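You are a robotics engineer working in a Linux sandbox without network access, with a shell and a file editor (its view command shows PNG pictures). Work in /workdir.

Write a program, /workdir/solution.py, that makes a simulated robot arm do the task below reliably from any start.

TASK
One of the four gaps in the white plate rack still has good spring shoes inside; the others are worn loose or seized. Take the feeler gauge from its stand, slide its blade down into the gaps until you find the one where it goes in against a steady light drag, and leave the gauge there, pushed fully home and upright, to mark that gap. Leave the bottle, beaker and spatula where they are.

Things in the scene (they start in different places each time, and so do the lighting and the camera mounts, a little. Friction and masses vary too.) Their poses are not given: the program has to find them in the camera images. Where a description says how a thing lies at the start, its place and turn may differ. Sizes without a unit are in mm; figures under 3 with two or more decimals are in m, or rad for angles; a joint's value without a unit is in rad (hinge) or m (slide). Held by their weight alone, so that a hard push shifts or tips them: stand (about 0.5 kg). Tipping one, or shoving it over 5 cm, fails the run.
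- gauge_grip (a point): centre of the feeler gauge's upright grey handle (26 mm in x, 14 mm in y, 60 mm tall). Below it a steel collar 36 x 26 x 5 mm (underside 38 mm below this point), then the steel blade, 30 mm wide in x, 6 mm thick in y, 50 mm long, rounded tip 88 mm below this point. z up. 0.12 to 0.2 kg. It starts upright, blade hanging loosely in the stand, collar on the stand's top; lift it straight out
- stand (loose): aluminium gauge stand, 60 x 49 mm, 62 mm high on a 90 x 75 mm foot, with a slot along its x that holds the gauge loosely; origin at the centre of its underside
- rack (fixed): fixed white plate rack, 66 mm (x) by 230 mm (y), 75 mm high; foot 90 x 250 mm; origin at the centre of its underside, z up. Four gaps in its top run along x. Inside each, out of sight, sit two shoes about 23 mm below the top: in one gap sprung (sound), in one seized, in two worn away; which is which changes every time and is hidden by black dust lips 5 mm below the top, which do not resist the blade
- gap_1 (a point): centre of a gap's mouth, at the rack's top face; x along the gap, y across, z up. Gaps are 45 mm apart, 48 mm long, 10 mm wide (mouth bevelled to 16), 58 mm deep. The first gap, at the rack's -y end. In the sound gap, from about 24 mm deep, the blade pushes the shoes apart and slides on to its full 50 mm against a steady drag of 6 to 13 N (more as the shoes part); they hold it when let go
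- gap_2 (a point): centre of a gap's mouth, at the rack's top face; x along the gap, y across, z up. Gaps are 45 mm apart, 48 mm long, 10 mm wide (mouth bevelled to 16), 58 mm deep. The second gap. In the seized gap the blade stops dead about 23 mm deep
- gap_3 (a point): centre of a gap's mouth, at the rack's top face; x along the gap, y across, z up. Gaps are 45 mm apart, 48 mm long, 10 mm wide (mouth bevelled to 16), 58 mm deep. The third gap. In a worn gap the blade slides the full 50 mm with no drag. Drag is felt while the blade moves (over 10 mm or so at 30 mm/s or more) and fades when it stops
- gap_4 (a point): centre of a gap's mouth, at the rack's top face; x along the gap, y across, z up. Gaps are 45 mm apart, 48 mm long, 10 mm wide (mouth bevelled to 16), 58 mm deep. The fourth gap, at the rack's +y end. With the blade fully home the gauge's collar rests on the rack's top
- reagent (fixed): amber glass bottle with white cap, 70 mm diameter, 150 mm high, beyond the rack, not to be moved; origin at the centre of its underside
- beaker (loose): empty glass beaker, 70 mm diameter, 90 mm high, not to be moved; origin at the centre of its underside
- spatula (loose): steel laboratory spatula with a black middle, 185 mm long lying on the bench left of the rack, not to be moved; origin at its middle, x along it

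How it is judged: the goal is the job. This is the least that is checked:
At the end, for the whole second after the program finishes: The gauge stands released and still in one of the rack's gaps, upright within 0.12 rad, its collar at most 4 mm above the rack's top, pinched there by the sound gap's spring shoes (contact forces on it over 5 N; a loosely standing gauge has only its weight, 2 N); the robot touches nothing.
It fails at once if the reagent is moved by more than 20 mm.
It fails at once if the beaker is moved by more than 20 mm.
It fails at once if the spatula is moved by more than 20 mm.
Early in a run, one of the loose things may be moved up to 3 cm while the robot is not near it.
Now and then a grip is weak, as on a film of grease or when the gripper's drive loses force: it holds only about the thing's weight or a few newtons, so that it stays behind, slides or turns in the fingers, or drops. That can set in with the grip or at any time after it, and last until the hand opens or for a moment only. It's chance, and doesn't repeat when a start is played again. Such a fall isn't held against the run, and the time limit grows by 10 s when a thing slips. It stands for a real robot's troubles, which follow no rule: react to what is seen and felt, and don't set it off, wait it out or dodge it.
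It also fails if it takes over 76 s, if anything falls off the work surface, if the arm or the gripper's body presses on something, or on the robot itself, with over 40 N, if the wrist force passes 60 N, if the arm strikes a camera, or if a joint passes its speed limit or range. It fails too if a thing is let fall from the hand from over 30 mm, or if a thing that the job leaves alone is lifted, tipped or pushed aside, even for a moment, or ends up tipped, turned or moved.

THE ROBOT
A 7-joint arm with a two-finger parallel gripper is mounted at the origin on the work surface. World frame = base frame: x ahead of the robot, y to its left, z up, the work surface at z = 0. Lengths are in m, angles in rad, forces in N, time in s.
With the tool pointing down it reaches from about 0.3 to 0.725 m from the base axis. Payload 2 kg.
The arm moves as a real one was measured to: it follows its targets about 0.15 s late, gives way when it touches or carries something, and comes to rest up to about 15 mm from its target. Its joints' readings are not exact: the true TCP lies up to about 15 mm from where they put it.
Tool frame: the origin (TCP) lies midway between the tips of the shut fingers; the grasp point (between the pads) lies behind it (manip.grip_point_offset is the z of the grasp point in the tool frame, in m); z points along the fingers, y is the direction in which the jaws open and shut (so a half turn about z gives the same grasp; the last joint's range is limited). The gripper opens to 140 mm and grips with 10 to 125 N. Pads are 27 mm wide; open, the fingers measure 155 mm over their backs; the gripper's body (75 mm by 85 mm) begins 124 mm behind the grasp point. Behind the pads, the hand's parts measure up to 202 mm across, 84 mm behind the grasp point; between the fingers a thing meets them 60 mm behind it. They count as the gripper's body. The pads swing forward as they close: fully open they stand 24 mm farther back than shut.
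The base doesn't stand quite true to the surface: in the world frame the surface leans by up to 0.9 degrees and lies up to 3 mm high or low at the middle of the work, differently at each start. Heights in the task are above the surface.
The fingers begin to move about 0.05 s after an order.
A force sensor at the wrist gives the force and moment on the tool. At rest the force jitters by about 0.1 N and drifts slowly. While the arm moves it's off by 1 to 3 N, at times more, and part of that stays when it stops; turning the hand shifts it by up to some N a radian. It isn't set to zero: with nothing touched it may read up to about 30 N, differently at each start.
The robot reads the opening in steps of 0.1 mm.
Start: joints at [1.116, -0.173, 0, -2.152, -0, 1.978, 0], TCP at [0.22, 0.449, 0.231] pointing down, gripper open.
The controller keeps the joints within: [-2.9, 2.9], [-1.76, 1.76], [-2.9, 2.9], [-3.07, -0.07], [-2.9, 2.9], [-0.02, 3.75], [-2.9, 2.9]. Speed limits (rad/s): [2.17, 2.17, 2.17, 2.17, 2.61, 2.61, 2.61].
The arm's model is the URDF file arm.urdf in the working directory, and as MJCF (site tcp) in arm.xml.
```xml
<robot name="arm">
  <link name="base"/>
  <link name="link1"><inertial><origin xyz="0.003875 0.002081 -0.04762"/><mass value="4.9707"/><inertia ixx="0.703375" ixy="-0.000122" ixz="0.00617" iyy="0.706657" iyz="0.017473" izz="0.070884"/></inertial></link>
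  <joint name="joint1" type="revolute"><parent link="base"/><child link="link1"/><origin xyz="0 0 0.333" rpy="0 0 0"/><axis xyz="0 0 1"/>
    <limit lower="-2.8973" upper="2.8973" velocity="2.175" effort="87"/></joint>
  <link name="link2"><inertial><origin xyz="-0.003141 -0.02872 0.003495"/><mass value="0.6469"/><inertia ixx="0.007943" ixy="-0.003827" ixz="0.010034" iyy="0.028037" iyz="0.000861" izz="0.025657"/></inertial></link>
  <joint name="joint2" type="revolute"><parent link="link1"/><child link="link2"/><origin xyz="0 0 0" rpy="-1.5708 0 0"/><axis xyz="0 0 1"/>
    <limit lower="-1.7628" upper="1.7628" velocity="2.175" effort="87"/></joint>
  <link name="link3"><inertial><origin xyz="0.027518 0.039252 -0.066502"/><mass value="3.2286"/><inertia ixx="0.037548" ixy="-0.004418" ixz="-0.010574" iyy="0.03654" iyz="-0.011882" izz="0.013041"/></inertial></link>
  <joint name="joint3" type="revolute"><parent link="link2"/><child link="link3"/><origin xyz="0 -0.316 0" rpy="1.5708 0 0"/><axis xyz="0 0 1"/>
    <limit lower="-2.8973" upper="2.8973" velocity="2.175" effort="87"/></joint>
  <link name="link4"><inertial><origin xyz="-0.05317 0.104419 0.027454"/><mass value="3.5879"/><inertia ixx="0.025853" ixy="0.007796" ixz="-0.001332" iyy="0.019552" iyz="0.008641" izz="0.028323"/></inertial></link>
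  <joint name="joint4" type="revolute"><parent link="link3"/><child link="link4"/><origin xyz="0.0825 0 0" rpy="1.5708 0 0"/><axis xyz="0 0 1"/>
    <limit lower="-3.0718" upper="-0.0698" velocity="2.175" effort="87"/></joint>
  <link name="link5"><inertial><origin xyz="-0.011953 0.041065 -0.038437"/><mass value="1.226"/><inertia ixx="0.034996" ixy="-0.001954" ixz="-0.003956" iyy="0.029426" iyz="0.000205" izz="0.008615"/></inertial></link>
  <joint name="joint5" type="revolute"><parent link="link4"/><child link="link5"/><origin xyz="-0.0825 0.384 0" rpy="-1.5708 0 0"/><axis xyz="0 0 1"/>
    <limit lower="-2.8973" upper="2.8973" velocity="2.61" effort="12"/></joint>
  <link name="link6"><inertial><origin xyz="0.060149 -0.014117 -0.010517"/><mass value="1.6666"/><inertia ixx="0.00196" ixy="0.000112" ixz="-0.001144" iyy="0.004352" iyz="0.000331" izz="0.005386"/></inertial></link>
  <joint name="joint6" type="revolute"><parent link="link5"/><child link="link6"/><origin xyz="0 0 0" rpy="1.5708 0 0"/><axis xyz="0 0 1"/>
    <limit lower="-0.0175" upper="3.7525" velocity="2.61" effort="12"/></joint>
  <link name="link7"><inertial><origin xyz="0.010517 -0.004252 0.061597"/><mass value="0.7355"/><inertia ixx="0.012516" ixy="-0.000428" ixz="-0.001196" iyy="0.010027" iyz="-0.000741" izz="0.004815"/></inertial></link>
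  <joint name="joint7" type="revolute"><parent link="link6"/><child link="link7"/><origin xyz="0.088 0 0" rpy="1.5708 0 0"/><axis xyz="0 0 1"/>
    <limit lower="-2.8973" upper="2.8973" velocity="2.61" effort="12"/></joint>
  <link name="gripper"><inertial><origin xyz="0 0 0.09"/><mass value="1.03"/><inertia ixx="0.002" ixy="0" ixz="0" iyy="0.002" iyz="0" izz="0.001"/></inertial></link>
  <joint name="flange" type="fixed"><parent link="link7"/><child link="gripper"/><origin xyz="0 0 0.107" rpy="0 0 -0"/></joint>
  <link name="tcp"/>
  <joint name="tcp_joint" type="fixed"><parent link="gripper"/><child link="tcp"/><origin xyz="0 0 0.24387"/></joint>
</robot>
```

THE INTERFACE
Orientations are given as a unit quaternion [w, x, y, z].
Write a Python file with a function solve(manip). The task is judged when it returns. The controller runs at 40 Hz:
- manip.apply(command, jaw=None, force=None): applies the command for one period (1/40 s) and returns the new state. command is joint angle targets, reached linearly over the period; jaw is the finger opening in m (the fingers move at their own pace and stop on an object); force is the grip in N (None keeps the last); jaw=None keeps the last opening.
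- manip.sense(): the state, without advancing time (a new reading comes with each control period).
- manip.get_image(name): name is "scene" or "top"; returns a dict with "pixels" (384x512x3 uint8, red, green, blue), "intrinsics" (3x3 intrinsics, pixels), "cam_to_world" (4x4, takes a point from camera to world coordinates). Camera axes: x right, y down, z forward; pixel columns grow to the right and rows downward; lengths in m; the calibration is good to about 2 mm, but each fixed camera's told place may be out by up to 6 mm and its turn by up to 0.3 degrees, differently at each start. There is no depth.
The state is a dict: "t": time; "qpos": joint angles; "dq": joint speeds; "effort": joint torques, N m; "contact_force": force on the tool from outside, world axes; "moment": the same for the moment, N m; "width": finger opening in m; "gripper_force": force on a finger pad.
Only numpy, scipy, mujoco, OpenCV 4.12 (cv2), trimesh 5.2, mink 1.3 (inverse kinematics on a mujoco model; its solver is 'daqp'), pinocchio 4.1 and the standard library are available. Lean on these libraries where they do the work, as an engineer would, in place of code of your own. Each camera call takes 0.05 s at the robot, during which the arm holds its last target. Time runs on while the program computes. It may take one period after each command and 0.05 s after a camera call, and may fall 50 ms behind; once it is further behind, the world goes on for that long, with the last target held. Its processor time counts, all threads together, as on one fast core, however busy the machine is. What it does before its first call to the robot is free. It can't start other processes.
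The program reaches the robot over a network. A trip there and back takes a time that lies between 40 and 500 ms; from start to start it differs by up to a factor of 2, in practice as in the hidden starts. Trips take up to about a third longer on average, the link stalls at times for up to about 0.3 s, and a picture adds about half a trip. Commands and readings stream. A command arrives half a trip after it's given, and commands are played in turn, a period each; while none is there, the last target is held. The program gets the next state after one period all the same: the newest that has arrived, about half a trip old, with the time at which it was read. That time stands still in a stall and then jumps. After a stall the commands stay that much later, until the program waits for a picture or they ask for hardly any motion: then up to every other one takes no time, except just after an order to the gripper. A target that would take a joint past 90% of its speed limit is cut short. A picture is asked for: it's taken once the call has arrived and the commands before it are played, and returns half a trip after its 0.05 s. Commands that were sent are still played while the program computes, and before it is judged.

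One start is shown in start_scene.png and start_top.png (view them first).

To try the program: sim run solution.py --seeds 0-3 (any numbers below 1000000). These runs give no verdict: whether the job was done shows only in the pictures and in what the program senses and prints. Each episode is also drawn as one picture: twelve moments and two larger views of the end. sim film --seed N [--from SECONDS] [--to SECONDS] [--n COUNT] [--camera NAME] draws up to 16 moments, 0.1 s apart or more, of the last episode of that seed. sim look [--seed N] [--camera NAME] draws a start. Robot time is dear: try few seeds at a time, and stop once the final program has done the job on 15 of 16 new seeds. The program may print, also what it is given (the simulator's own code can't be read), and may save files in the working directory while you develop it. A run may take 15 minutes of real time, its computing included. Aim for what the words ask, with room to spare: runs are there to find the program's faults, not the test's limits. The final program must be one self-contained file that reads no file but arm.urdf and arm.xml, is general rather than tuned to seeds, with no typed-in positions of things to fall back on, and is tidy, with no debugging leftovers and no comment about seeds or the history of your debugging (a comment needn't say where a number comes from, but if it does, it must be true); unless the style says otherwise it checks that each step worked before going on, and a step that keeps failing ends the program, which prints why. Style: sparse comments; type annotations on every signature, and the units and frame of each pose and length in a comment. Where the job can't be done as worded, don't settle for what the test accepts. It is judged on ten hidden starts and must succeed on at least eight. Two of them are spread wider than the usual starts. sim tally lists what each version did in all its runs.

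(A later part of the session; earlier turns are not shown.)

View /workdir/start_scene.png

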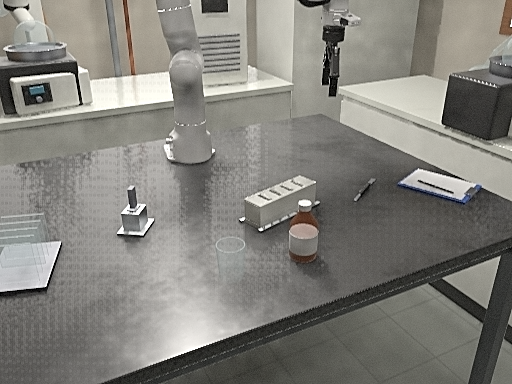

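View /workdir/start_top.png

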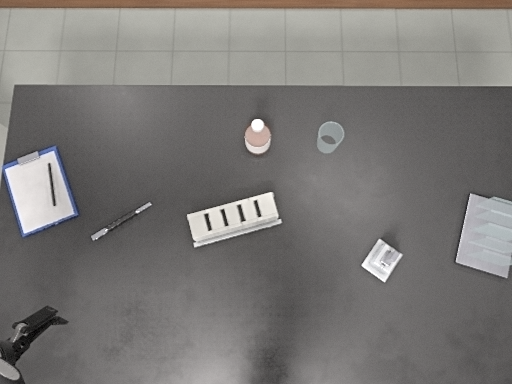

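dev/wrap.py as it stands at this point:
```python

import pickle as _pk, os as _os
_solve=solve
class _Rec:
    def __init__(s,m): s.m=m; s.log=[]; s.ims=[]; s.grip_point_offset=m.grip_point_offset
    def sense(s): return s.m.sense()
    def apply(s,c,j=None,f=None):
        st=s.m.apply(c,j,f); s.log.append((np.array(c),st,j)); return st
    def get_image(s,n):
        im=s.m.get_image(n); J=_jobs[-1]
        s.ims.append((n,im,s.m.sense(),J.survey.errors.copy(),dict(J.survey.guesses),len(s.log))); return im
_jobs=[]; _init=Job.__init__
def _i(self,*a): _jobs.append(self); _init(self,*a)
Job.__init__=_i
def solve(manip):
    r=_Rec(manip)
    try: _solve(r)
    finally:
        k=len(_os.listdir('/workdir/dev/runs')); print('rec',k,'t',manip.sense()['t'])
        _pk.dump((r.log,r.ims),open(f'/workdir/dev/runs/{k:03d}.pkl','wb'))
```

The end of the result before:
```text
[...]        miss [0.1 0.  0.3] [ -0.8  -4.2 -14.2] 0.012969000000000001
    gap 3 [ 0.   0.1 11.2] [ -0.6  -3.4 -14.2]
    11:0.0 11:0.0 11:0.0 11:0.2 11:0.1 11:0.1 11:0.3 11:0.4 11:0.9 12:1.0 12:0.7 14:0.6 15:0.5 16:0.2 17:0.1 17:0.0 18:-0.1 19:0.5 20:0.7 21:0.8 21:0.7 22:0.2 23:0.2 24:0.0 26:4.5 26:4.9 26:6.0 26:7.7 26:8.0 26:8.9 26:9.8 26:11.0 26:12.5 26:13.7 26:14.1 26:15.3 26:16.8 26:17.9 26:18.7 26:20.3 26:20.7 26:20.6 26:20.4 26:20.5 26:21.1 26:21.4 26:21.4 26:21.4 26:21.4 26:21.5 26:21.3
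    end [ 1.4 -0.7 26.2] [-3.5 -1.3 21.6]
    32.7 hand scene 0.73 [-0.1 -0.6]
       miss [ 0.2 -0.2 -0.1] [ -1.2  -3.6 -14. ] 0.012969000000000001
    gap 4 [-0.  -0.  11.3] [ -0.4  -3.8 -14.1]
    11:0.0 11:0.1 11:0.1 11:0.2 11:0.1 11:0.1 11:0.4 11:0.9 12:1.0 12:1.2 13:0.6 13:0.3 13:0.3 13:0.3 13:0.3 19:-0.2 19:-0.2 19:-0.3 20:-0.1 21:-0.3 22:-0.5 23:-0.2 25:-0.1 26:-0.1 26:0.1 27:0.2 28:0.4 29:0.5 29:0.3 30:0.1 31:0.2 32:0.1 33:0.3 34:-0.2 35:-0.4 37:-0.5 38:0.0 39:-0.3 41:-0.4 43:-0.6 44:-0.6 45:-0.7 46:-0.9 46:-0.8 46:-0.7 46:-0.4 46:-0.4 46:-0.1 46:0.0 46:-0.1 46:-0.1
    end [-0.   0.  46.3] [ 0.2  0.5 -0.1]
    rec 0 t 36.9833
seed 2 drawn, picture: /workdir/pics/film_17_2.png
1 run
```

```bash
cd /workdir; cat > dev/an.py <<'E'
import sys,pickle; sys.path.insert(0,'dev')
from run import *
np.set_printoptions(precision=1,suppress=True,linewidth=200)
m=Model()
def load(k): return pickle.load(open(f'dev/runs/{k:03d}.pkl','rb'))
def crops(k,out='m1.png',r=32,s=6,sel=None,cols=5):
    log,ims=load(k); A=[]
    for i,(n,im,st,err,g,_) in enumerate(ims):
        if n!='scene' or (sel and i not in sel): continue
        sv=Survey(m); sv.errors=err; v=View(n,im); T=sv.as_seen(m.tool(st['qpos']+err[:7]),v)
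        x,y=v.project(T[:3,3]).astype(int); c=cv2.copyMakeBorder(im['pixels'],r,r,r,r,0)[y:y+2*r,x:x+2*r]
        c=cv2.resize(c,None,fx=s,fy=s,interpolation=cv2.INTER_CUBIC)[...,::-1].copy(); cv2.putText(c,'%d %.1f'%(i,st['t']),(5,20),0,.6,(0,255,255)); A.append(c)
    while len(A)%cols: A.append(A[0]*0)
    cv2.imwrite(out,np.vstack([np.hstack(A[i:i+cols]) for i in range(0,len(A),cols)]))
E
cat > dev/t6.py <<'E'
from an import *
log,ims=load(0); crops(0,sel=range(6,24))
err=ims[-1][3]
for c,s,j in log:
    if 22.5<s['t']<26.3:
        T=m.tool(s['qpos']+err[:7]); d=m.data; d.qvel[:]=0; mujoco.mj_forward(m.model,d); J=np.zeros((6,7)); mujoco.mj_jacSite(m.model,d,J[:3],J[3:],0)
        print('%.2f'%s['t'],T[:3,3]*1e3,s['contact_force'],(s['effort']-d.qfrc_bias),s['gripper_force'].__round__(1))
E
python dev/t6.py
```

View /workdir/m1.png

View /workdir/pics/film_17_2.png

```text
22.53 [512.2 106.6 126.4] [ -0.4  -3.5 -14.2] [ 0.3 -1.3 -0.8  0.7  0.5  1.   0.5] 77.6
22.56 [512.2 106.6 126.4] [ -0.4  -3.4 -14.2] [ 0.3 -1.3 -0.8  0.7  0.5  1.   0.5] 77.6
22.58 [512.2 106.6 126.4] [ -0.3  -3.4 -14.1] [ 0.3 -1.2 -0.8  0.7  0.5  1.   0.5] 77.6
22.61 [512.2 106.6 126.4] [ -0.5  -3.4 -14.1] [ 0.4 -1.2 -0.8  0.7  0.5  1.   0.5] 77.6
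22.64 [512.2 106.6 126.4] [ -0.4  -3.4 -14. ] [ 0.4 -1.2 -0.8  0.7  0.5  1.   0.5] 77.6
22.67 [512.2 106.6 126.4] [ -0.4  -3.3 -14.2] [ 0.4 -1.2 -0.8  0.7  0.5  1.   0.5] 77.6
22.69 [512.2 106.6 126.4] [ -0.3  -3.6 -14.3] [ 0.3 -1.  -0.8  0.5  0.5  1.   0.5] 77.6
22.72 [512.2 106.6 126.3] [ -0.3  -3.3 -13.8] [ 0.3 -0.4 -0.8  0.2  0.5  1.   0.5] 77.6
22.74 [512.2 106.6 126.1] [ -0.5  -3.7 -13.1] [ 0.3  0.2 -0.8 -0.2  0.5  0.9  0.5] 77.6
22.76 [512.2 106.6 125.8] [ -0.7  -3.8 -13. ] [ 0.3  0.4 -0.8 -0.3  0.4  0.9  0.5] 77.6
22.78 [512.2 106.6 125.2] [ -1.1  -3.2 -12.8] [ 0.3  0.4 -0.8 -0.3  0.5  0.9  0.5] 77.6
22.81 [512.2 106.6 124.3] [ -0.4  -3.2 -13.5] [ 0.4 -0.1 -0.8 -0.1  0.5  0.9  0.5] 77.6
22.83 [512.3 106.6 123.3] [ -1.3  -3.1 -14.1] [ 0.3 -0.7 -0.8  0.3  0.5  1.   0.5] 77.6
22.85 [512.3 106.6 122.5] [ -0.7  -3.2 -14.4] [ 0.3 -1.  -0.8  0.5  0.5  1.   0.5] 77.6
22.87 [512.3 106.6 121.8] [ -0.4  -3.3 -13.9] [ 0.3 -1.2 -0.8  0.6  0.5  1.   0.5] 77.6
22.89 [512.3 106.6 120.6] [ -1.   -3.7 -13.7] [ 0.3 -1.2 -0.8  0.6  0.5  1.   0.5] 77.6
22.92 [512.3 106.6 119.4] [ -0.5  -3.3 -13.7] [ 0.3 -1.2 -0.8  0.6  0.5  1.   0.5] 77.6
22.94 [512.3 106.6 118.3] [ -0.5  -3.5 -14.2] [ 0.4 -1.2 -0.8  0.6  0.5  1.   0.5] 77.6
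23.00 [512.3 106.6 115.5] [ -1.1  -3.6 -13.7] [ 0.3 -1.3 -0.8  0.7  0.5  1.   0.5] 77.6
23.02 [512.2 106.6 114.3] [ -0.8  -3.5 -13.6] [ 0.4 -1.2 -0.8  0.7  0.5  1.   0.5] 77.6
23.05 [512.3 106.6 113.1] [ -1.2  -3.4 -14.3] [ 0.3 -1.2 -0.8  0.7  0.5  1.   0.5] 77.6
23.07 [512.3 106.6 112.4] [ -1.   -3.1 -14. ] [ 0.4 -1.3 -0.8  0.7  0.5  1.   0.5] 77.7
23.08 [512.3 106.7 111.6] [ -0.6  -1.5 -13.7] [ 0.3 -1.1 -0.8  0.5  0.4  0.9  0.5] 77.8
23.11 [512.7 106.9 110.6] [ -0.7  -2.4 -13.3] [ 0.1 -0.9 -1.   0.2  0.5  0.7  0.5] 77.8
23.13 [513.1 107.2 109.7] [-1.5 -3.3 -9. ] [ 0.  -0.7 -1.1 -0.1  0.5  0.7  0.5] 78.4
23.16 [513.3 107.3 109. ] [-1.4 -3.4 -8.3] [ 0.1 -0.2 -1.  -0.5  0.5  0.9  0.5] 78.4
23.18 [513.4 107.3 108.7] [-1.  -3.1 -8.5] [ 0.2  0.4 -0.9 -0.9  0.5  0.9  0.5] 78.4
23.21 [513.4 107.3 108.4] [-1.1 -3.2 -8.6] [ 0.2  0.9 -0.9 -1.2  0.4  0.9  0.4] 78.4
23.23 [513.4 107.3 108.1] [-1.  -3.  -8.4] [ 0.1  1.4 -1.  -1.5  0.5  0.9  0.5] 78.4
23.26 [513.4 107.3 107.8] [-1.3 -3.1 -8.7] [ 0.2  1.7 -1.  -1.6  0.5  0.8  0.5] 78.4
23.28 [513.4 107.3 107.4] [-1.3 -3.3 -8.5] [ 0.2  1.9 -0.9 -1.7  0.5  0.8  0.5] 78.4
23.29 [513.4 107.3 107.2] [-1.3 -3.4 -8.7] [ 0.2  2.  -0.9 -1.7  0.5  0.7  0.5] 78.4
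23.29 [513.4 107.3 107.2] [-1.3 -3.4 -8.7] [ 0.2  2.  -0.9 -1.7  0.5  0.7  0.5] 78.4
23.29 [513.4 107.3 107.2] [-1.3 -3.4 -8.7] [ 0.2  2.  -0.9 -1.7  0.5  0.7  0.5] 78.4
23.32 [513.4 107.3 106.6] [-0.9 -3.4 -9.7] [ 0.1  1.6 -0.9 -1.4  0.5  0.7  0.5] 78.4
23.34 [513.4 107.3 105.7] [ -0.5  -3.3 -10.2] [ 0.2  1.5 -0.9 -1.3  0.5  0.7  0.5] 78.3
23.37 [513.4 107.3 104.8] [-0.6 -2.9 -9.6] [ 0.2  1.4 -1.  -1.2  0.5  0.7  0.5] 78.3
23.39 [513.4 107.3 103.6] [ -0.6  -3.  -10.4] [ 0.2  1.3 -1.  -1.1  0.4  0.7  0.5] 78.3
23.46 [513.4 107.3 100.2] [ -0.5  -3.4 -10.2] [ 0.2  0.7 -0.9 -0.8  0.5  0.7  0.5] 78.3
23.48 [513.4 107.3  98.9] [ -0.4  -3.3 -10.8] [ 0.2  0.  -0.9 -0.5  0.5  0.7  0.5] 78.3
23.51 [513.4 107.3  97.7] [ -0.8  -3.4 -10.8] [ 0.2 -0.7 -0.9 -0.1  0.5  0.8  0.5] 78.2
23.52 [513.4 107.3  97.3] [ -0.9  -3.  -11.2] [ 0.2 -1.  -1.   0.   0.5  0.7  0.5] 78.2
23.53 [513.5 107.3  96.7] [ -0.1  -3.2 -11.6] [ 0.2 -1.2 -0.9  0.2  0.5  0.8  0.4] 78.2
23.56 [513.5 107.4  96. ] [ -0.1  -3.2 -11.5] [ 0.2 -1.3 -0.9  0.2  0.5  0.8  0.5] 78.2
23.58 [513.5 107.4  95.5] [ -0.4  -3.4 -11.2] [ 0.2 -0.8 -1.  -0.   0.5  0.8  0.5] 78.2
23.61 [513.5 107.3  95.2] [ -0.3  -2.9 -11.1] [ 0.2 -0.3 -0.9 -0.3  0.5  0.8  0.5] 78.2
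23.70 [513.5 107.3  94.7] [ -0.6  -3.1 -10.7] [ 0.2  0.2 -1.  -0.5  0.5  0.7  0.5] 78.2
23.73 [513.5 107.3  94.6] [ -0.8  -3.2 -11. ] [ 0.2  0.2 -0.9 -0.5  0.4  0.7  0.5] 78.2
23.73 [513.5 107.4  94.6] [ -0.4  -3.  -10.9] [ 0.2  0.2 -1.  -0.5  0.5  0.7  0.5] 78.2
23.75 [513.5 107.4  94.6] [ -0.5  -3.2 -10.5] [ 0.2  0.2 -0.9 -0.5  0.5  0.7  0.5] 78.2
23.77 [513.4 107.3  94.6] [ -0.6  -3.1 -10.9] [ 0.1  0.3 -1.  -0.5  0.5  0.7  0.5] 78.2
23.80 [513.5 107.3  94.6] [ -0.6  -3.2 -10.8] [ 0.2  0.2 -1.  -0.5  0.5  0.7  0.5] 78.2
23.82 [513.5 107.3  94.6] [ -0.8  -3.2 -11. ] [ 0.1  0.3 -1.  -0.5  0.5  0.7  0.5] 78.2
23.88 [513.5 107.3  94.6] [ -0.6  -3.2 -10.8] [ 0.2  0.3 -0.9 -0.5  0.5  0.7  0.5] 78.2
23.91 [513.5 107.3  94.6] [ -0.7  -3.2 -10.8] [ 0.2  0.3 -1.  -0.5  0.5  0.7  0.5] 78.2
23.93 [513.5 107.3  94.6] [ -0.8  -3.3 -10.9] [ 0.2  0.3 -1.  -0.5  0.5  0.7  0.5] 78.2
24.48 [513.5 107.3  94.6] [ -0.8  -3.1 -10.7] [ 0.1  0.2 -1.  -0.5  0.4  0.7  0.5] 78.2
24.51 [513.5 107.3  94.6] [ -0.6  -3.2 -10.9] [ 0.2  0.3 -0.9 -0.5  0.5  0.7  0.5] 78.2
24.55 [513.5 107.3  94.6] [ -0.5  -3.1 -10.8] [ 0.1  0.3 -1.  -0.5  0.5  0.7  0.5] 78.2
24.57 [513.5 107.3  94.6] [ -0.6  -3.2 -10.7] [ 0.2  0.2 -0.9 -0.5  0.5  0.7  0.5] 78.2
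24.60 [513.5 107.4  94.6] [ -0.7  -3.2 -10.7] [ 0.2  0.3 -1.  -0.5  0.5  0.7  0.5] 78.2
24.62 [513.5 107.3  94.6] [ -0.5  -3.1 -10.6] [ 0.2  0.2 -0.9 -0.5  0.4  0.7  0.5] 78.2
24.65 [513.5 107.3  94.6] [ -0.7  -3.3 -10.8] [ 0.2  0.2 -1.  -0.5  0.5  0.7  0.5] 78.2
24.68 [513.5 107.3  94.6] [ -0.7  -3.3 -10.6] [ 0.1  0.3 -1.  -0.5  0.5  0.7  0.5] 78.2
24.70 [513.5 107.4  94.6] [ -0.4  -3.1 -10.8] [ 0.2  0.3 -0.9 -0.5  0.5  0.7  0.5] 78.2
24.73 [513.5 107.3  94.6] [ -0.7  -3.1 -10.7] [ 0.1  0.2 -0.9 -0.5  0.5  0.7  0.5] 78.2
24.74 [513.5 107.3  94.6] [ -0.6  -3.1 -10.6] [ 0.1  0.2 -1.  -0.5  0.5  0.7  0.5] 78.2
24.77 [513.5 107.3  94.6] [ -0.7  -3.2 -10.8] [ 0.2  0.3 -0.9 -0.5  0.5  0.7  0.5] 78.2
24.79 [513.5 107.3  94.6] [ -0.6  -3.3 -10.7] [ 0.2  0.3 -1.  -0.5  0.5  0.8  0.5] 78.2
24.82 [513.5 107.4  94.6] [ -0.7  -3.2 -10.8] [ 0.1  0.2 -1.  -0.5  0.5  0.7  0.5] 78.2
24.84 [513.5 107.3  94.6] [ -0.7  -3.2 -10.8] [ 0.2 -0.5 -0.9 -0.1  0.5  0.3  0.5] 78.2
24.84 [513.5 107.3  94.6] [ -0.7  -3.2 -10.8] [ 0.2 -0.5 -0.9 -0.1  0.5  0.3  0.5] 78.2
24.85 [513.5 107.4  94.6] [ -0.8  -3.3 -10.8] [ 0.2 -0.9 -0.9  0.1  0.5  0.1  0.5] 78.2
24.88 [513.5 107.3  94.6] [ -0.5  -3.2 -10.7] [ 0.2 -2.1 -0.9  1.   0.5 -0.5  0.5] 78.2
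24.90 [513.5 107.4  94.7] [ -0.3  -3.1 -13.4] [ 0.3 -3.3 -0.8  1.9  0.5 -1.   0.5] 77.9
24.93 [513.4 107.3  94.7] [  0.3  -3.3 -15.5] [ 0.3 -3.9 -0.8  2.6  0.5 -1.   0.5] 77.7
24.95 [513.4 107.3  94.8] [  0.7  -3.3 -16.6] [ 0.3 -4.6 -0.8  3.   0.5 -1.   0.5] 77.6
24.96 [513.4 107.3  94.8] [  0.5  -3.5 -16.6] [ 0.3 -4.8 -0.8  3.2  0.5 -1.   0.5] 77.6
24.97 [513.4 107.3  94.8] [  0.4  -3.3 -17.1] [ 0.3 -5.1 -0.8  3.3  0.5 -1.   0.5] 77.6
24.99 [513.4 107.3  94.9] [  0.5  -3.  -17.5] [ 0.3 -5.4 -0.8  3.6  0.5 -1.   0.5] 77.6
25.02 [513.4 107.3  95.2] [  0.4  -3.  -18. ] [ 0.3 -6.  -0.8  4.   0.4 -0.9  0.5] 77.6
25.04 [513.4 107.3  95.7] [  0.1  -2.9 -18.6] [ 0.3 -6.6 -0.8  4.3  0.5 -0.9  0.5] 77.6
25.06 [513.3 107.3  96.1] [  0.   -3.1 -18.7] [ 0.3 -6.8 -0.8  4.5  0.5 -0.8  0.5] 77.6
25.06 [513.3 107.3  96.1] [  0.   -3.1 -18.7] [ 0.3 -6.8 -0.8  4.5  0.5 -0.8  0.5] 77.6
25.18 [512.9 107.2 103.5] [  0.   -2.7 -19.3] [ 0.3 -7.2 -0.8  4.8  0.5 -0.6  0.5] 77.6
25.18 [512.9 107.2 103.5] [  0.   -2.7 -19.3] [ 0.3 -7.2 -0.8  4.8  0.5 -0.6  0.5] 77.6
25.20 [512.8 107.2 106.1] [  0.1  -2.3 -19.4] [ 0.3 -7.  -0.8  4.7  0.5 -0.6  0.5] 77.6
25.23 [512.8 107.2 108.9] [ -0.6  -2.3 -16.4] [ 0.3 -6.3 -0.8  4.1  0.5 -0.7  0.5] 78.0
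25.25 [513.  107.3 112.1] [ -0.   -4.5 -16.1] [ 0.2 -5.6 -0.9  3.6  0.5 -0.7  0.5] 78.1
25.27 [513.2 107.3 115.7] [ -0.4  -4.2 -15.3] [ 0.3 -4.9 -0.8  3.1  0.5 -0.8  0.5] 78.1
25.33 [513.7 107.4 124.7] [ -1.   -4.  -14.6] [ 0.3 -2.8 -0.8  1.6  0.5 -0.9  0.5] 78.1
25.36 [513.8 107.5 128.4] [ -1.2  -3.6 -13.1] [ 0.3 -1.4 -0.9  0.6  0.5 -1.   0.5] 78.1
25.38 [513.8 107.5 131.7] [ -0.8  -3.8 -12.6] [ 0.3 -0.4 -0.8  0.   0.5 -1.1  0.5] 78.1
25.43 [513.6 107.4 136. ] [ -0.3  -2.8 -12.9] [ 0.3 -0.8 -0.9  0.8  0.5 -1.1  0.5] 78.1
25.45 [513.2 107.3 138. ] [ -0.9  -3.6 -14.1] [ 0.3 -1.3 -0.8  1.4  0.4 -1.   0.5] 78.1
25.48 [512.7 107.2 139.7] [ -1.6  -3.4 -13.2] [ 0.3 -1.9 -0.9  2.   0.5 -0.9  0.5] 78.1
25.50 [512.4 107.2 141.2] [ -1.5  -3.3 -13.4] [ 0.3 -2.3 -0.8  2.3  0.4 -0.9  0.5] 78.1
25.52 [512.  107.1 142.6] [ -0.8  -3.6 -13.5] [ 0.2 -2.7 -0.8  2.6  0.5 -0.8  0.5] 78.1
25.55 [511.8 107.1 144. ] [ -1.   -3.5 -14. ] [ 0.3 -2.9 -0.9  2.6  0.5 -0.8  0.5] 78.1
25.57 [511.7 107.  145.4] [ -0.8  -3.5 -13.9] [ 0.3 -3.  -0.8  2.7  0.5 -0.8  0.5] 78.1
25.60 [511.7 107.  146.7] [ -1.   -3.8 -13.6] [ 0.3 -3.1 -0.9  2.6  0.4 -0.8  0.5] 78.1
25.62 [511.8 107.  148. ] [ -0.9  -3.1 -13.8] [ 0.3 -3.  -0.8  2.4  0.4 -0.8  0.5] 78.1
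25.62 [511.8 107.  148. ] [ -0.9  -3.1 -13.8] [ 0.3 -3.  -0.8  2.4  0.4 -0.8  0.5] 78.1
25.63 [511.9 107.1 148.5] [ -0.6  -3.3 -13.8] [ 0.3 -3.  -0.9  2.4  0.4 -0.8  0.5] 78.1
25.66 [512.1 107.1 149.7] [ -0.3  -3.3 -13.4] [ 0.3 -2.9 -0.8  2.2  0.4 -0.9  0.5] 78.1
25.68 [512.3 107.1 150.8] [ -0.6  -3.3 -13.6] [ 0.3 -2.8 -0.9  2.   0.5 -0.9  0.5] 78.1
25.71 [512.5 107.2 151.9] [ -0.5  -3.4 -13.4] [ 0.3 -2.8 -0.9  2.   0.4 -0.9  0.5] 78.1
25.73 [512.7 107.2 152.8] [ -0.7  -2.9 -13.4] [ 0.3 -2.7 -0.9  1.9  0.4 -0.9  0.5] 78.1
25.79 [513.  107.3 154.2] [ -0.5  -3.3 -13.7] [ 0.3 -2.9 -0.9  2.   0.5 -0.9  0.5] 78.1
25.82 [513.1 107.3 154.5] [ -0.1  -3.  -14. ] [ 0.3 -3.  -0.9  2.1  0.4 -0.9  0.5] 78.1
25.84 [513.1 107.3 154.8] [ -0.3  -3.1 -14. ] [ 0.3 -3.3 -0.9  2.3  0.5 -0.9  0.5] 78.1
25.84 [513.1 107.3 154.8] [ -0.3  -3.1 -14. ] [ 0.3 -3.3 -0.9  2.3  0.5 -0.9  0.5] 78.1
25.85 [513.1 107.3 154.9] [ -0.4  -3.3 -13.8] [ 0.2 -3.3 -0.8  2.4  0.5 -0.9  0.5] 78.1
25.88 [513.1 107.3 155.1] [ -0.5  -3.5 -13.8] [ 0.5 -3.1 -0.7  2.4  0.5 -0.8  0.5] 78.1
25.90 [513.  107.3 155.2] [ -0.6  -3.9 -13.7] [ 0.9 -2.1 -0.4  2.5  0.5 -0.8  0.5] 78.1
25.93 [513.1 107.5 155.3] [  0.1  -3.8 -13.8] [ 1.2 -1.3 -0.1  2.6  0.5 -0.8  0.5] 78.1
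25.95 [513.1 107.7 155.3] [ -0.6  -3.9 -14.1] [ 1.5 -0.6  0.2  2.7  0.5 -0.8  0.5] 78.1
25.99 [513.4 108.6 155.4] [ -0.4  -4.4 -14.3] [ 1.8 -0.5  0.4  2.9  0.5 -0.8  0.5] 78.1
26.02 [513.6 109.6 155.4] [ -0.7  -4.3 -13.7] [ 1.9 -0.5  0.5  2.9  0.5 -0.8  0.5] 78.1
26.04 [513.9 110.9 155.4] [ -1.2  -4.2 -14.2] [ 1.9 -0.4  0.5  2.9  0.5 -0.8  0.5] 78.1
26.08 [514.7 113.6 155.4] [ -1.1  -4.6 -13.7] [ 1.8 -0.5  0.4  2.9  0.5 -0.8  0.5] 78.1
26.11 [515.3 115.6 155.4] [ -0.9  -4.9 -13.8] [ 1.6 -0.6  0.3  2.9  0.5 -0.8  0.5] 78.1
26.13 [515.9 117.9 155.5] [ -1.1  -3.5 -14.3] [ 1.4 -0.6  0.2  2.8  0.5 -0.8  0.5] 78.1
26.16 [516.7 120.4 155.5] [ -1.1  -4.  -14.6] [ 1.2 -0.8  0.   2.8  0.5 -0.8  0.5] 78.1
26.21 [518.3 125.8 155.6] [ -0.7  -3.1 -14. ] [ 0.7 -1.  -0.4  2.6  0.5 -0.8  0.5] 78.1
26.23 [519.1 128.6 155.6] [ -1.   -3.5 -14.2] [ 0.5 -1.1 -0.6  2.6  0.5 -0.9  0.5] 78.1
26.26 [520.  131.4 155.7] [ -1.2  -3.5 -14.3] [ 0.2 -1.3 -0.8  2.5  0.5 -0.9  0.5] 78.1
26.28 [520.8 134.1 155.7] [ -1.2  -2.9 -14.9] [ 0.  -1.4 -1.   2.4  0.5 -0.9  0.5] 78.1
26.29 [521.1 135.  155.7] [ -0.9  -3.  -14.8] [-0.1 -1.4 -1.1  2.4  0.5 -0.9  0.5] 78.1
```

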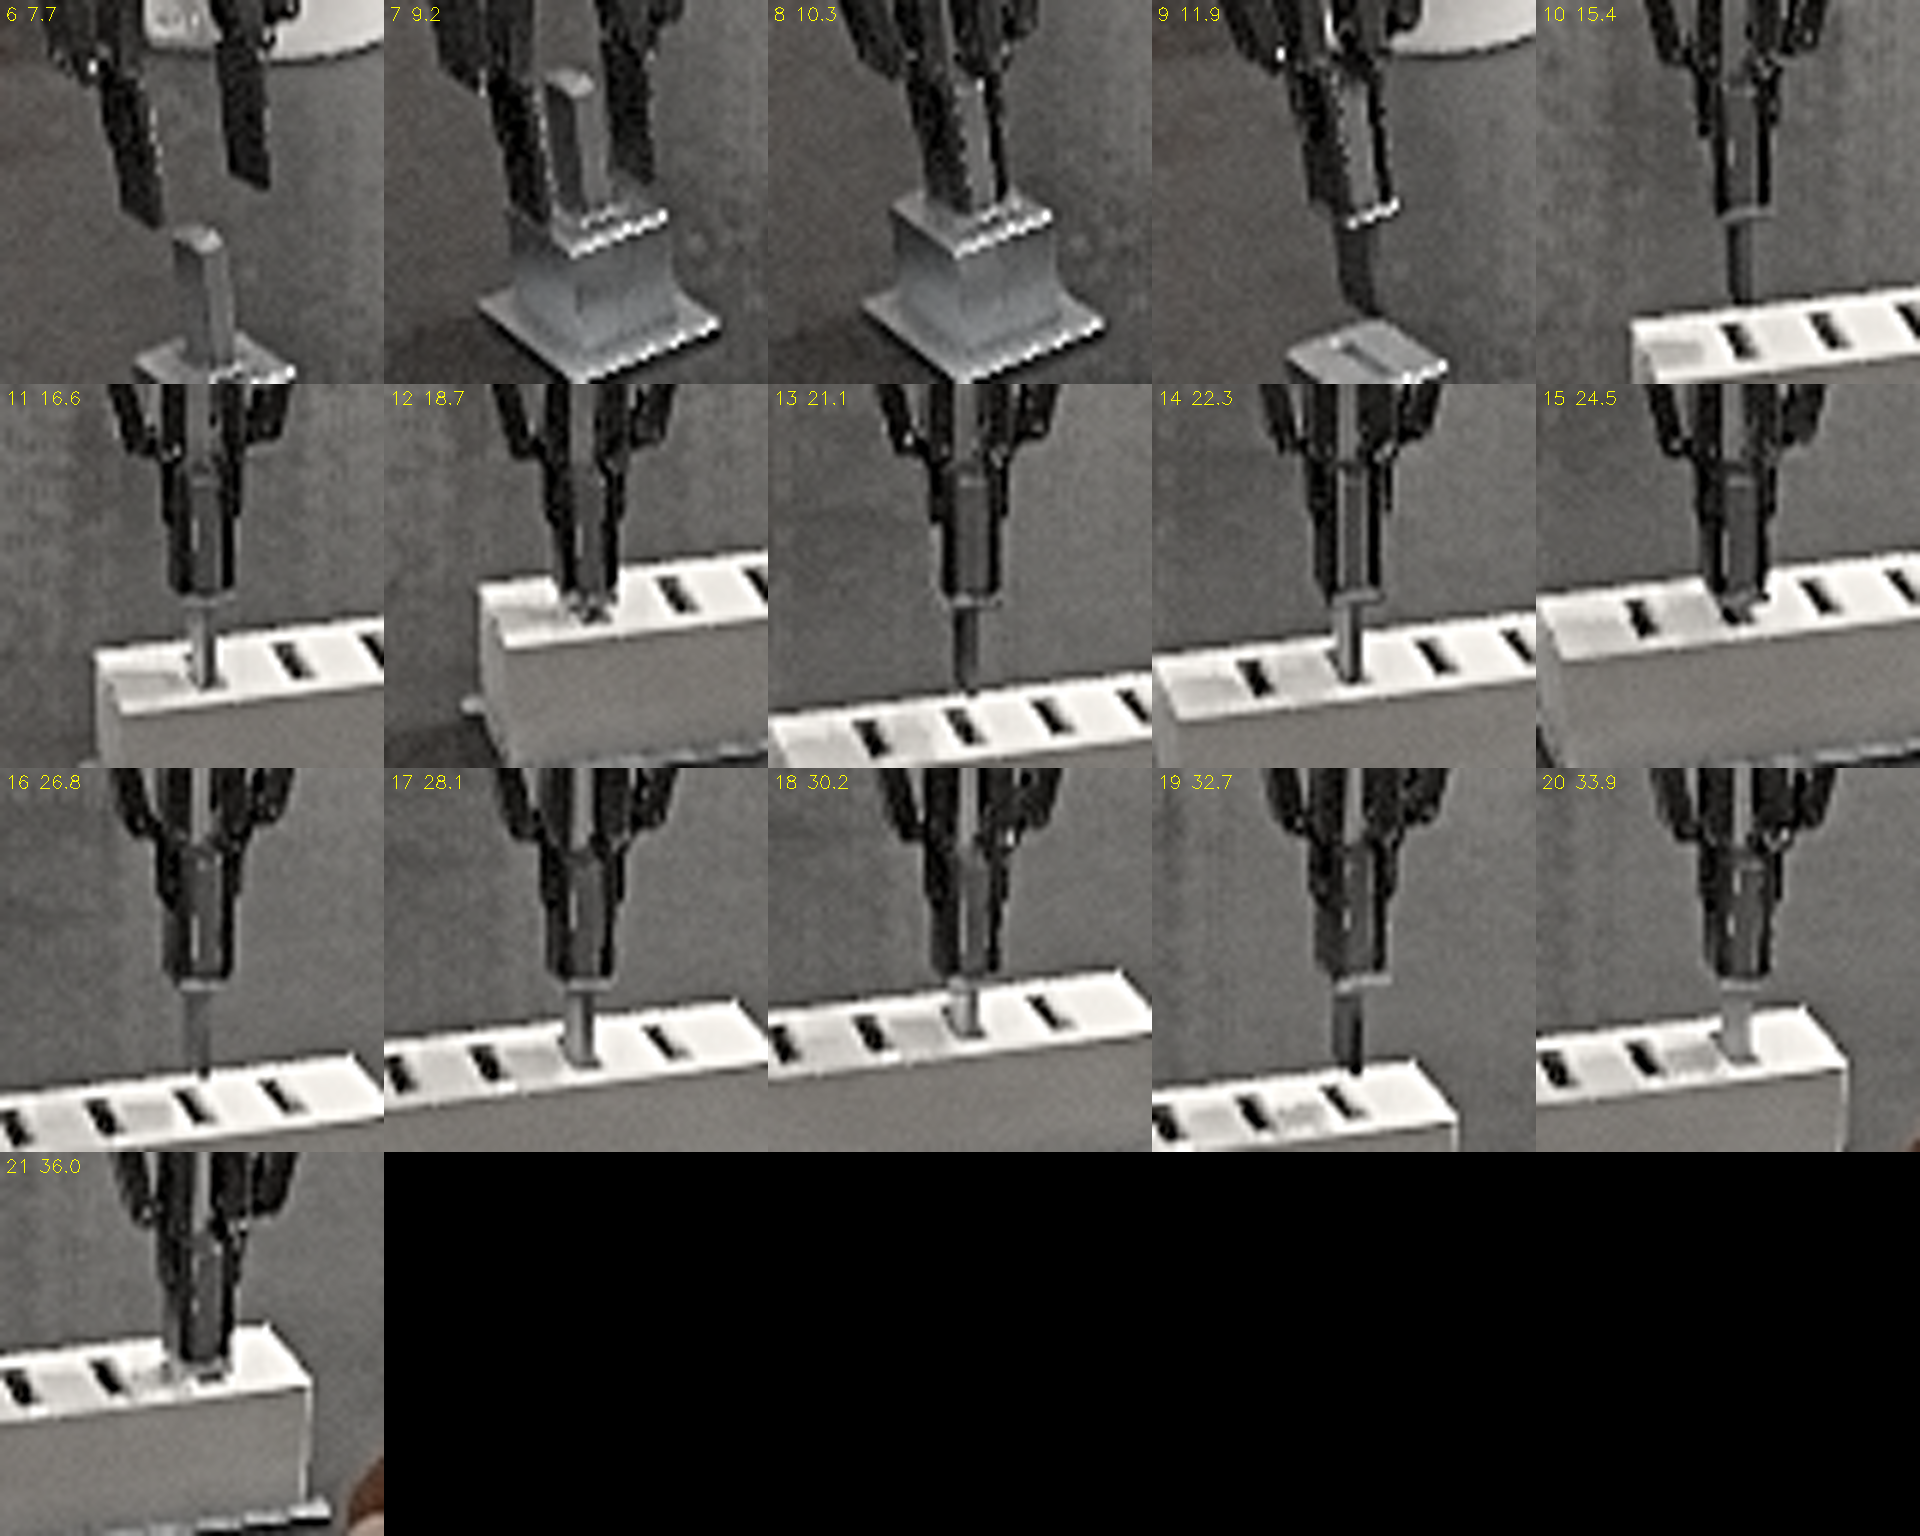

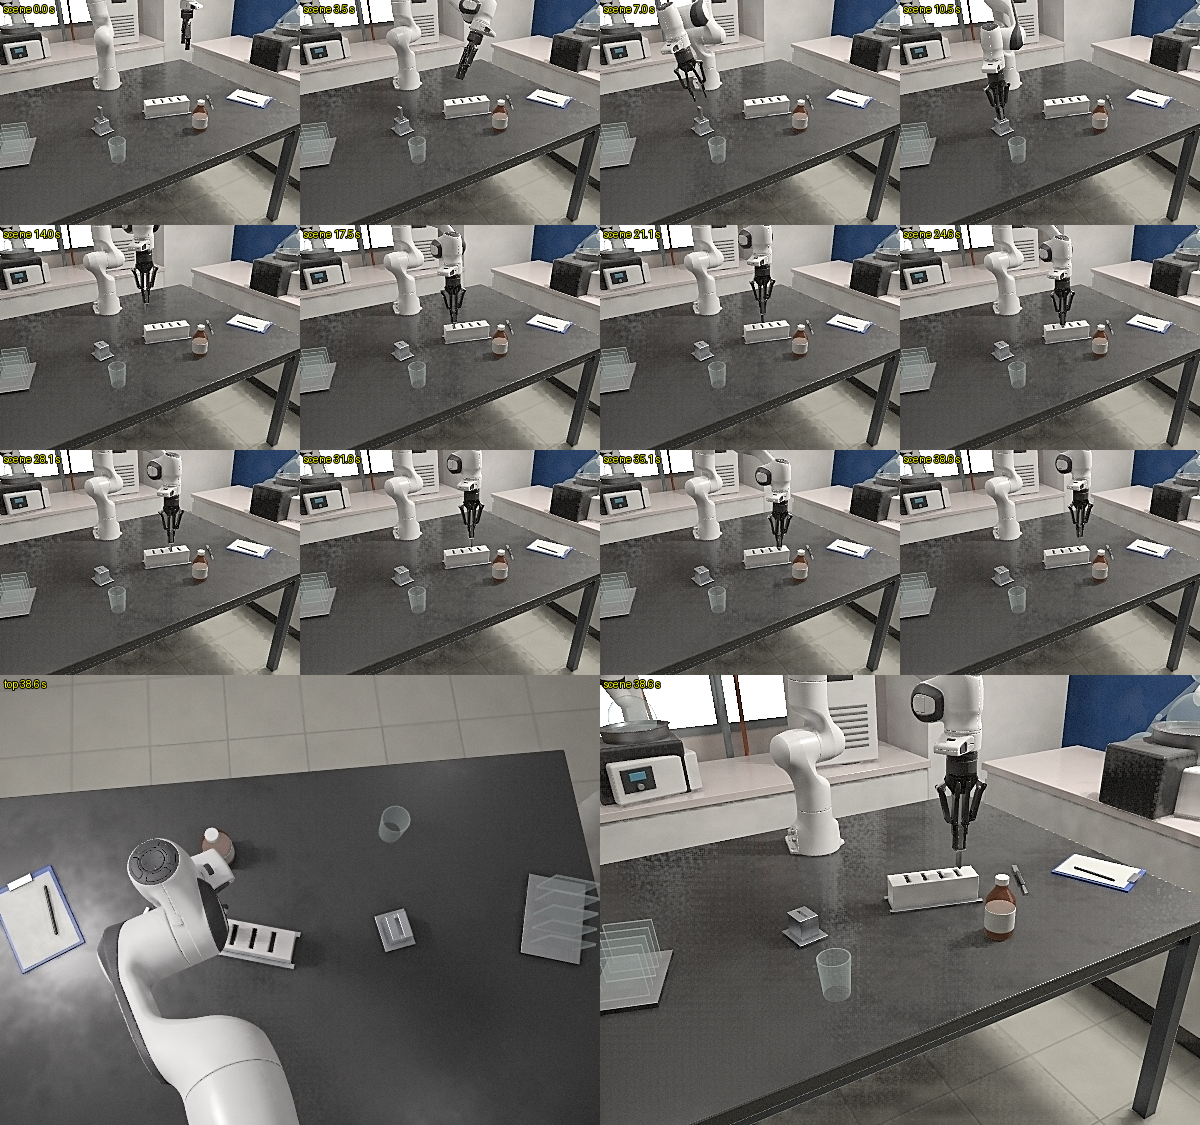

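```bash
cd /workdir; cat > dev/t7.py <<'E'
from an import *
import glob
D=[]
for f in sorted(glob.glob('dev/data/*.pkl')):
    ims=dict(pickle.load(open(f,'rb'))); top,scene=View('top',ims['top']),View('scene',ims['scene'])
    r=find_rack(top); s=find_stand(top,scene,r); D.append((top,scene,r,s))
def stand(p): return [block(.09,.075,-p['fb']/1e3,-p['ft']/1e3),block(.06,.049,-p['ft']/1e3,0),block(.026,.014,p['h0']/1e3,p['h1']/1e3)]
def rack(p): return [block(.066,.23,-p['b']/1e3,0)]+[block(p['gl']/1e3,p['gw']/1e3,-p['gz']/1e3,-p['gz']/1e3+1e-4,y,True) for y in GAP_Y]
def sc(fn,p,k):
    R=[[match(box_edges(fn(p),d[k],v),v,6) for v in d[:2]] for d in D]
    return np.array([[r[0] for r in x] for x in R]).mean(0), np.array([[r[1] for r in x] for x in R])
np.set_printoptions(precision=3)
for fn,p,k,rng in ((stand,dict(fb=62,ft=56,h0=8,h1=68),3,dict(fb=range(58,72,2),ft=range(50,66,2),h0=(4,6,8),h1=range(62,74,2))),(rack,dict(b=60,gl=48,gw=11,gz=0),2,dict(b=(20,50,60,64,67,70,75),gw=(9,10,12,14),gz=(-.0,.15)))):
    s0=sc(fn,p,k)[1]
    for key,vals in rng.items():
        for v in vals:
            a,b=sc(fn,{**p,key:v},k); print(key,v,a,(b-s0).mean(0).ravel())
# parts separately
for name,sh in (('handle',STAND[2:]),('body',STAND[1:2])):
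    o=[]
    for top,scene,r,s in D:
        b=match(box_edges(STAND,s,scene),scene,7)[1]; e=box_edges(sh,s,scene); o.append(match(e._replace(pixels=e.pixels+b),scene,1)[1])
    print(name,np.array(o).T.round(1))
E
python dev/t7.py
```

```text
fb 58 [0.657 0.69 ] [-0.05   0.029  0.043 -0.314]
fb 60 [0.656 0.672] [-0.029  0.014  0.029 -0.286]
fb 62 [0.655 0.673] [0. 0. 0. 0.]
fb 64 [0.653 0.667] [ 0.029  0.    -0.014 -0.121]
fb 66 [0.651 0.658] [ 0.057 -0.021 -0.    -0.264]
fb 68 [0.647 0.642] [ 0.086 -0.05  -0.064 -0.5  ]
fb 70 [0.643 0.623] [ 0.25  -0.114 -0.086 -0.671]
ft 50 [0.649 0.662] [-0.036  0.114  0.193  0.779]
ft 52 [0.651 0.676] [-0.021  0.1    0.079  0.45 ]
ft 54 [0.653 0.677] [-0.064  0.064  0.036  0.257]
ft 56 [0.655 0.673] [0. 0. 0. 0.]
ft 58 [0.656 0.657] [ 0.05  -0.029 -0.071 -0.679]
ft 60 [0.656 0.661] [ 0.114 -0.093 -0.129 -1.079]
ft 62 [0.675 0.665] [ 0.236 -0.171 -0.157 -0.993]
ft 64 [0.659 0.656] [ 0.257 -0.121 -0.129 -0.8  ]
h0 4 [0.652 0.669] [ 0.036  0.014 -0.036 -0.3  ]
h0 6 [0.653 0.673] [ 0.021  0.014  0.014 -0.121]
h0 8 [0.655 0.673] [0. 0. 0. 0.]
h1 62 [0.657 0.678] [ 0.064 -0.029  0.05  -0.243]
h1 64 [0.657 0.682] [ 0.043 -0.021  0.007 -0.179]
h1 66 [0.657 0.681] [ 0.029 -0.007  0.029 -0.136]
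h1 68 [0.655 0.673] [0. 0. 0. 0.]
h1 70 [0.651 0.663] [-0.007  0.021 -0.007 -0.064]
h1 72 [0.648 0.656] [ 0.007  0.014 -0.007 -0.121]
b 20 [0.768 0.659] [ 0.021 -0.114 -0.057 -0.057]
b 50 [0.772 0.671] [ 0.036  0.1   -0.014 -0.05 ]
b 60 [0.772 0.685] [0. 0. 0. 0.]
b 64 [0.77  0.709] [-0.    -0.1    0.007  0.121]
b 67 [0.766 0.728] [-0.    -0.157  0.064  0.064]
b 70 [0.763 0.728] [-0.043  0.007  0.    -0.05 ]
b 75 [0.762 0.753] [-0.071  0.271  0.1    0.014]
gw 9 [0.774 0.684] [ 0.014  0.    -0.043  0.014]
gw 10 [0.774 0.685] [ 0.007  0.    -0.036  0.007]
gw 12 [0.77  0.684] [-0.021 -0.007  0.007  0.   ]
gw 14 [0.762 0.681] [-0.05  -0.014  0.021  0.   ]
gz -0.0 [0.772 0.685] [0. 0. 0. 0.]
gz 0.15 [0.772 0.685] [0.    0.    0.057 0.014]
handle [[-0.2 -0.6  0.2  0.4 -0.1  0.1 -0.1  0.9  0.1  0.5 -0.1  0.   0.2  0.1]
 [ 0.3  1.  -0.1  0.5  1.   0.9  0.9  1.6  0.7  0.7  0.6  0.6  1.8  0.6]]
body [[ 0.1 -0.2  0.   0.1  0.1 -0.1  0.2  0.  -0.2 -0.1  0.1  0.1  0.   0.1]
 [-0.1 -0.4  0.1 -0.2 -0.2 -0.3  0.2  0.2 -0.3 -0.3 -0.2 -0.2  0.3 -0.4]]
```

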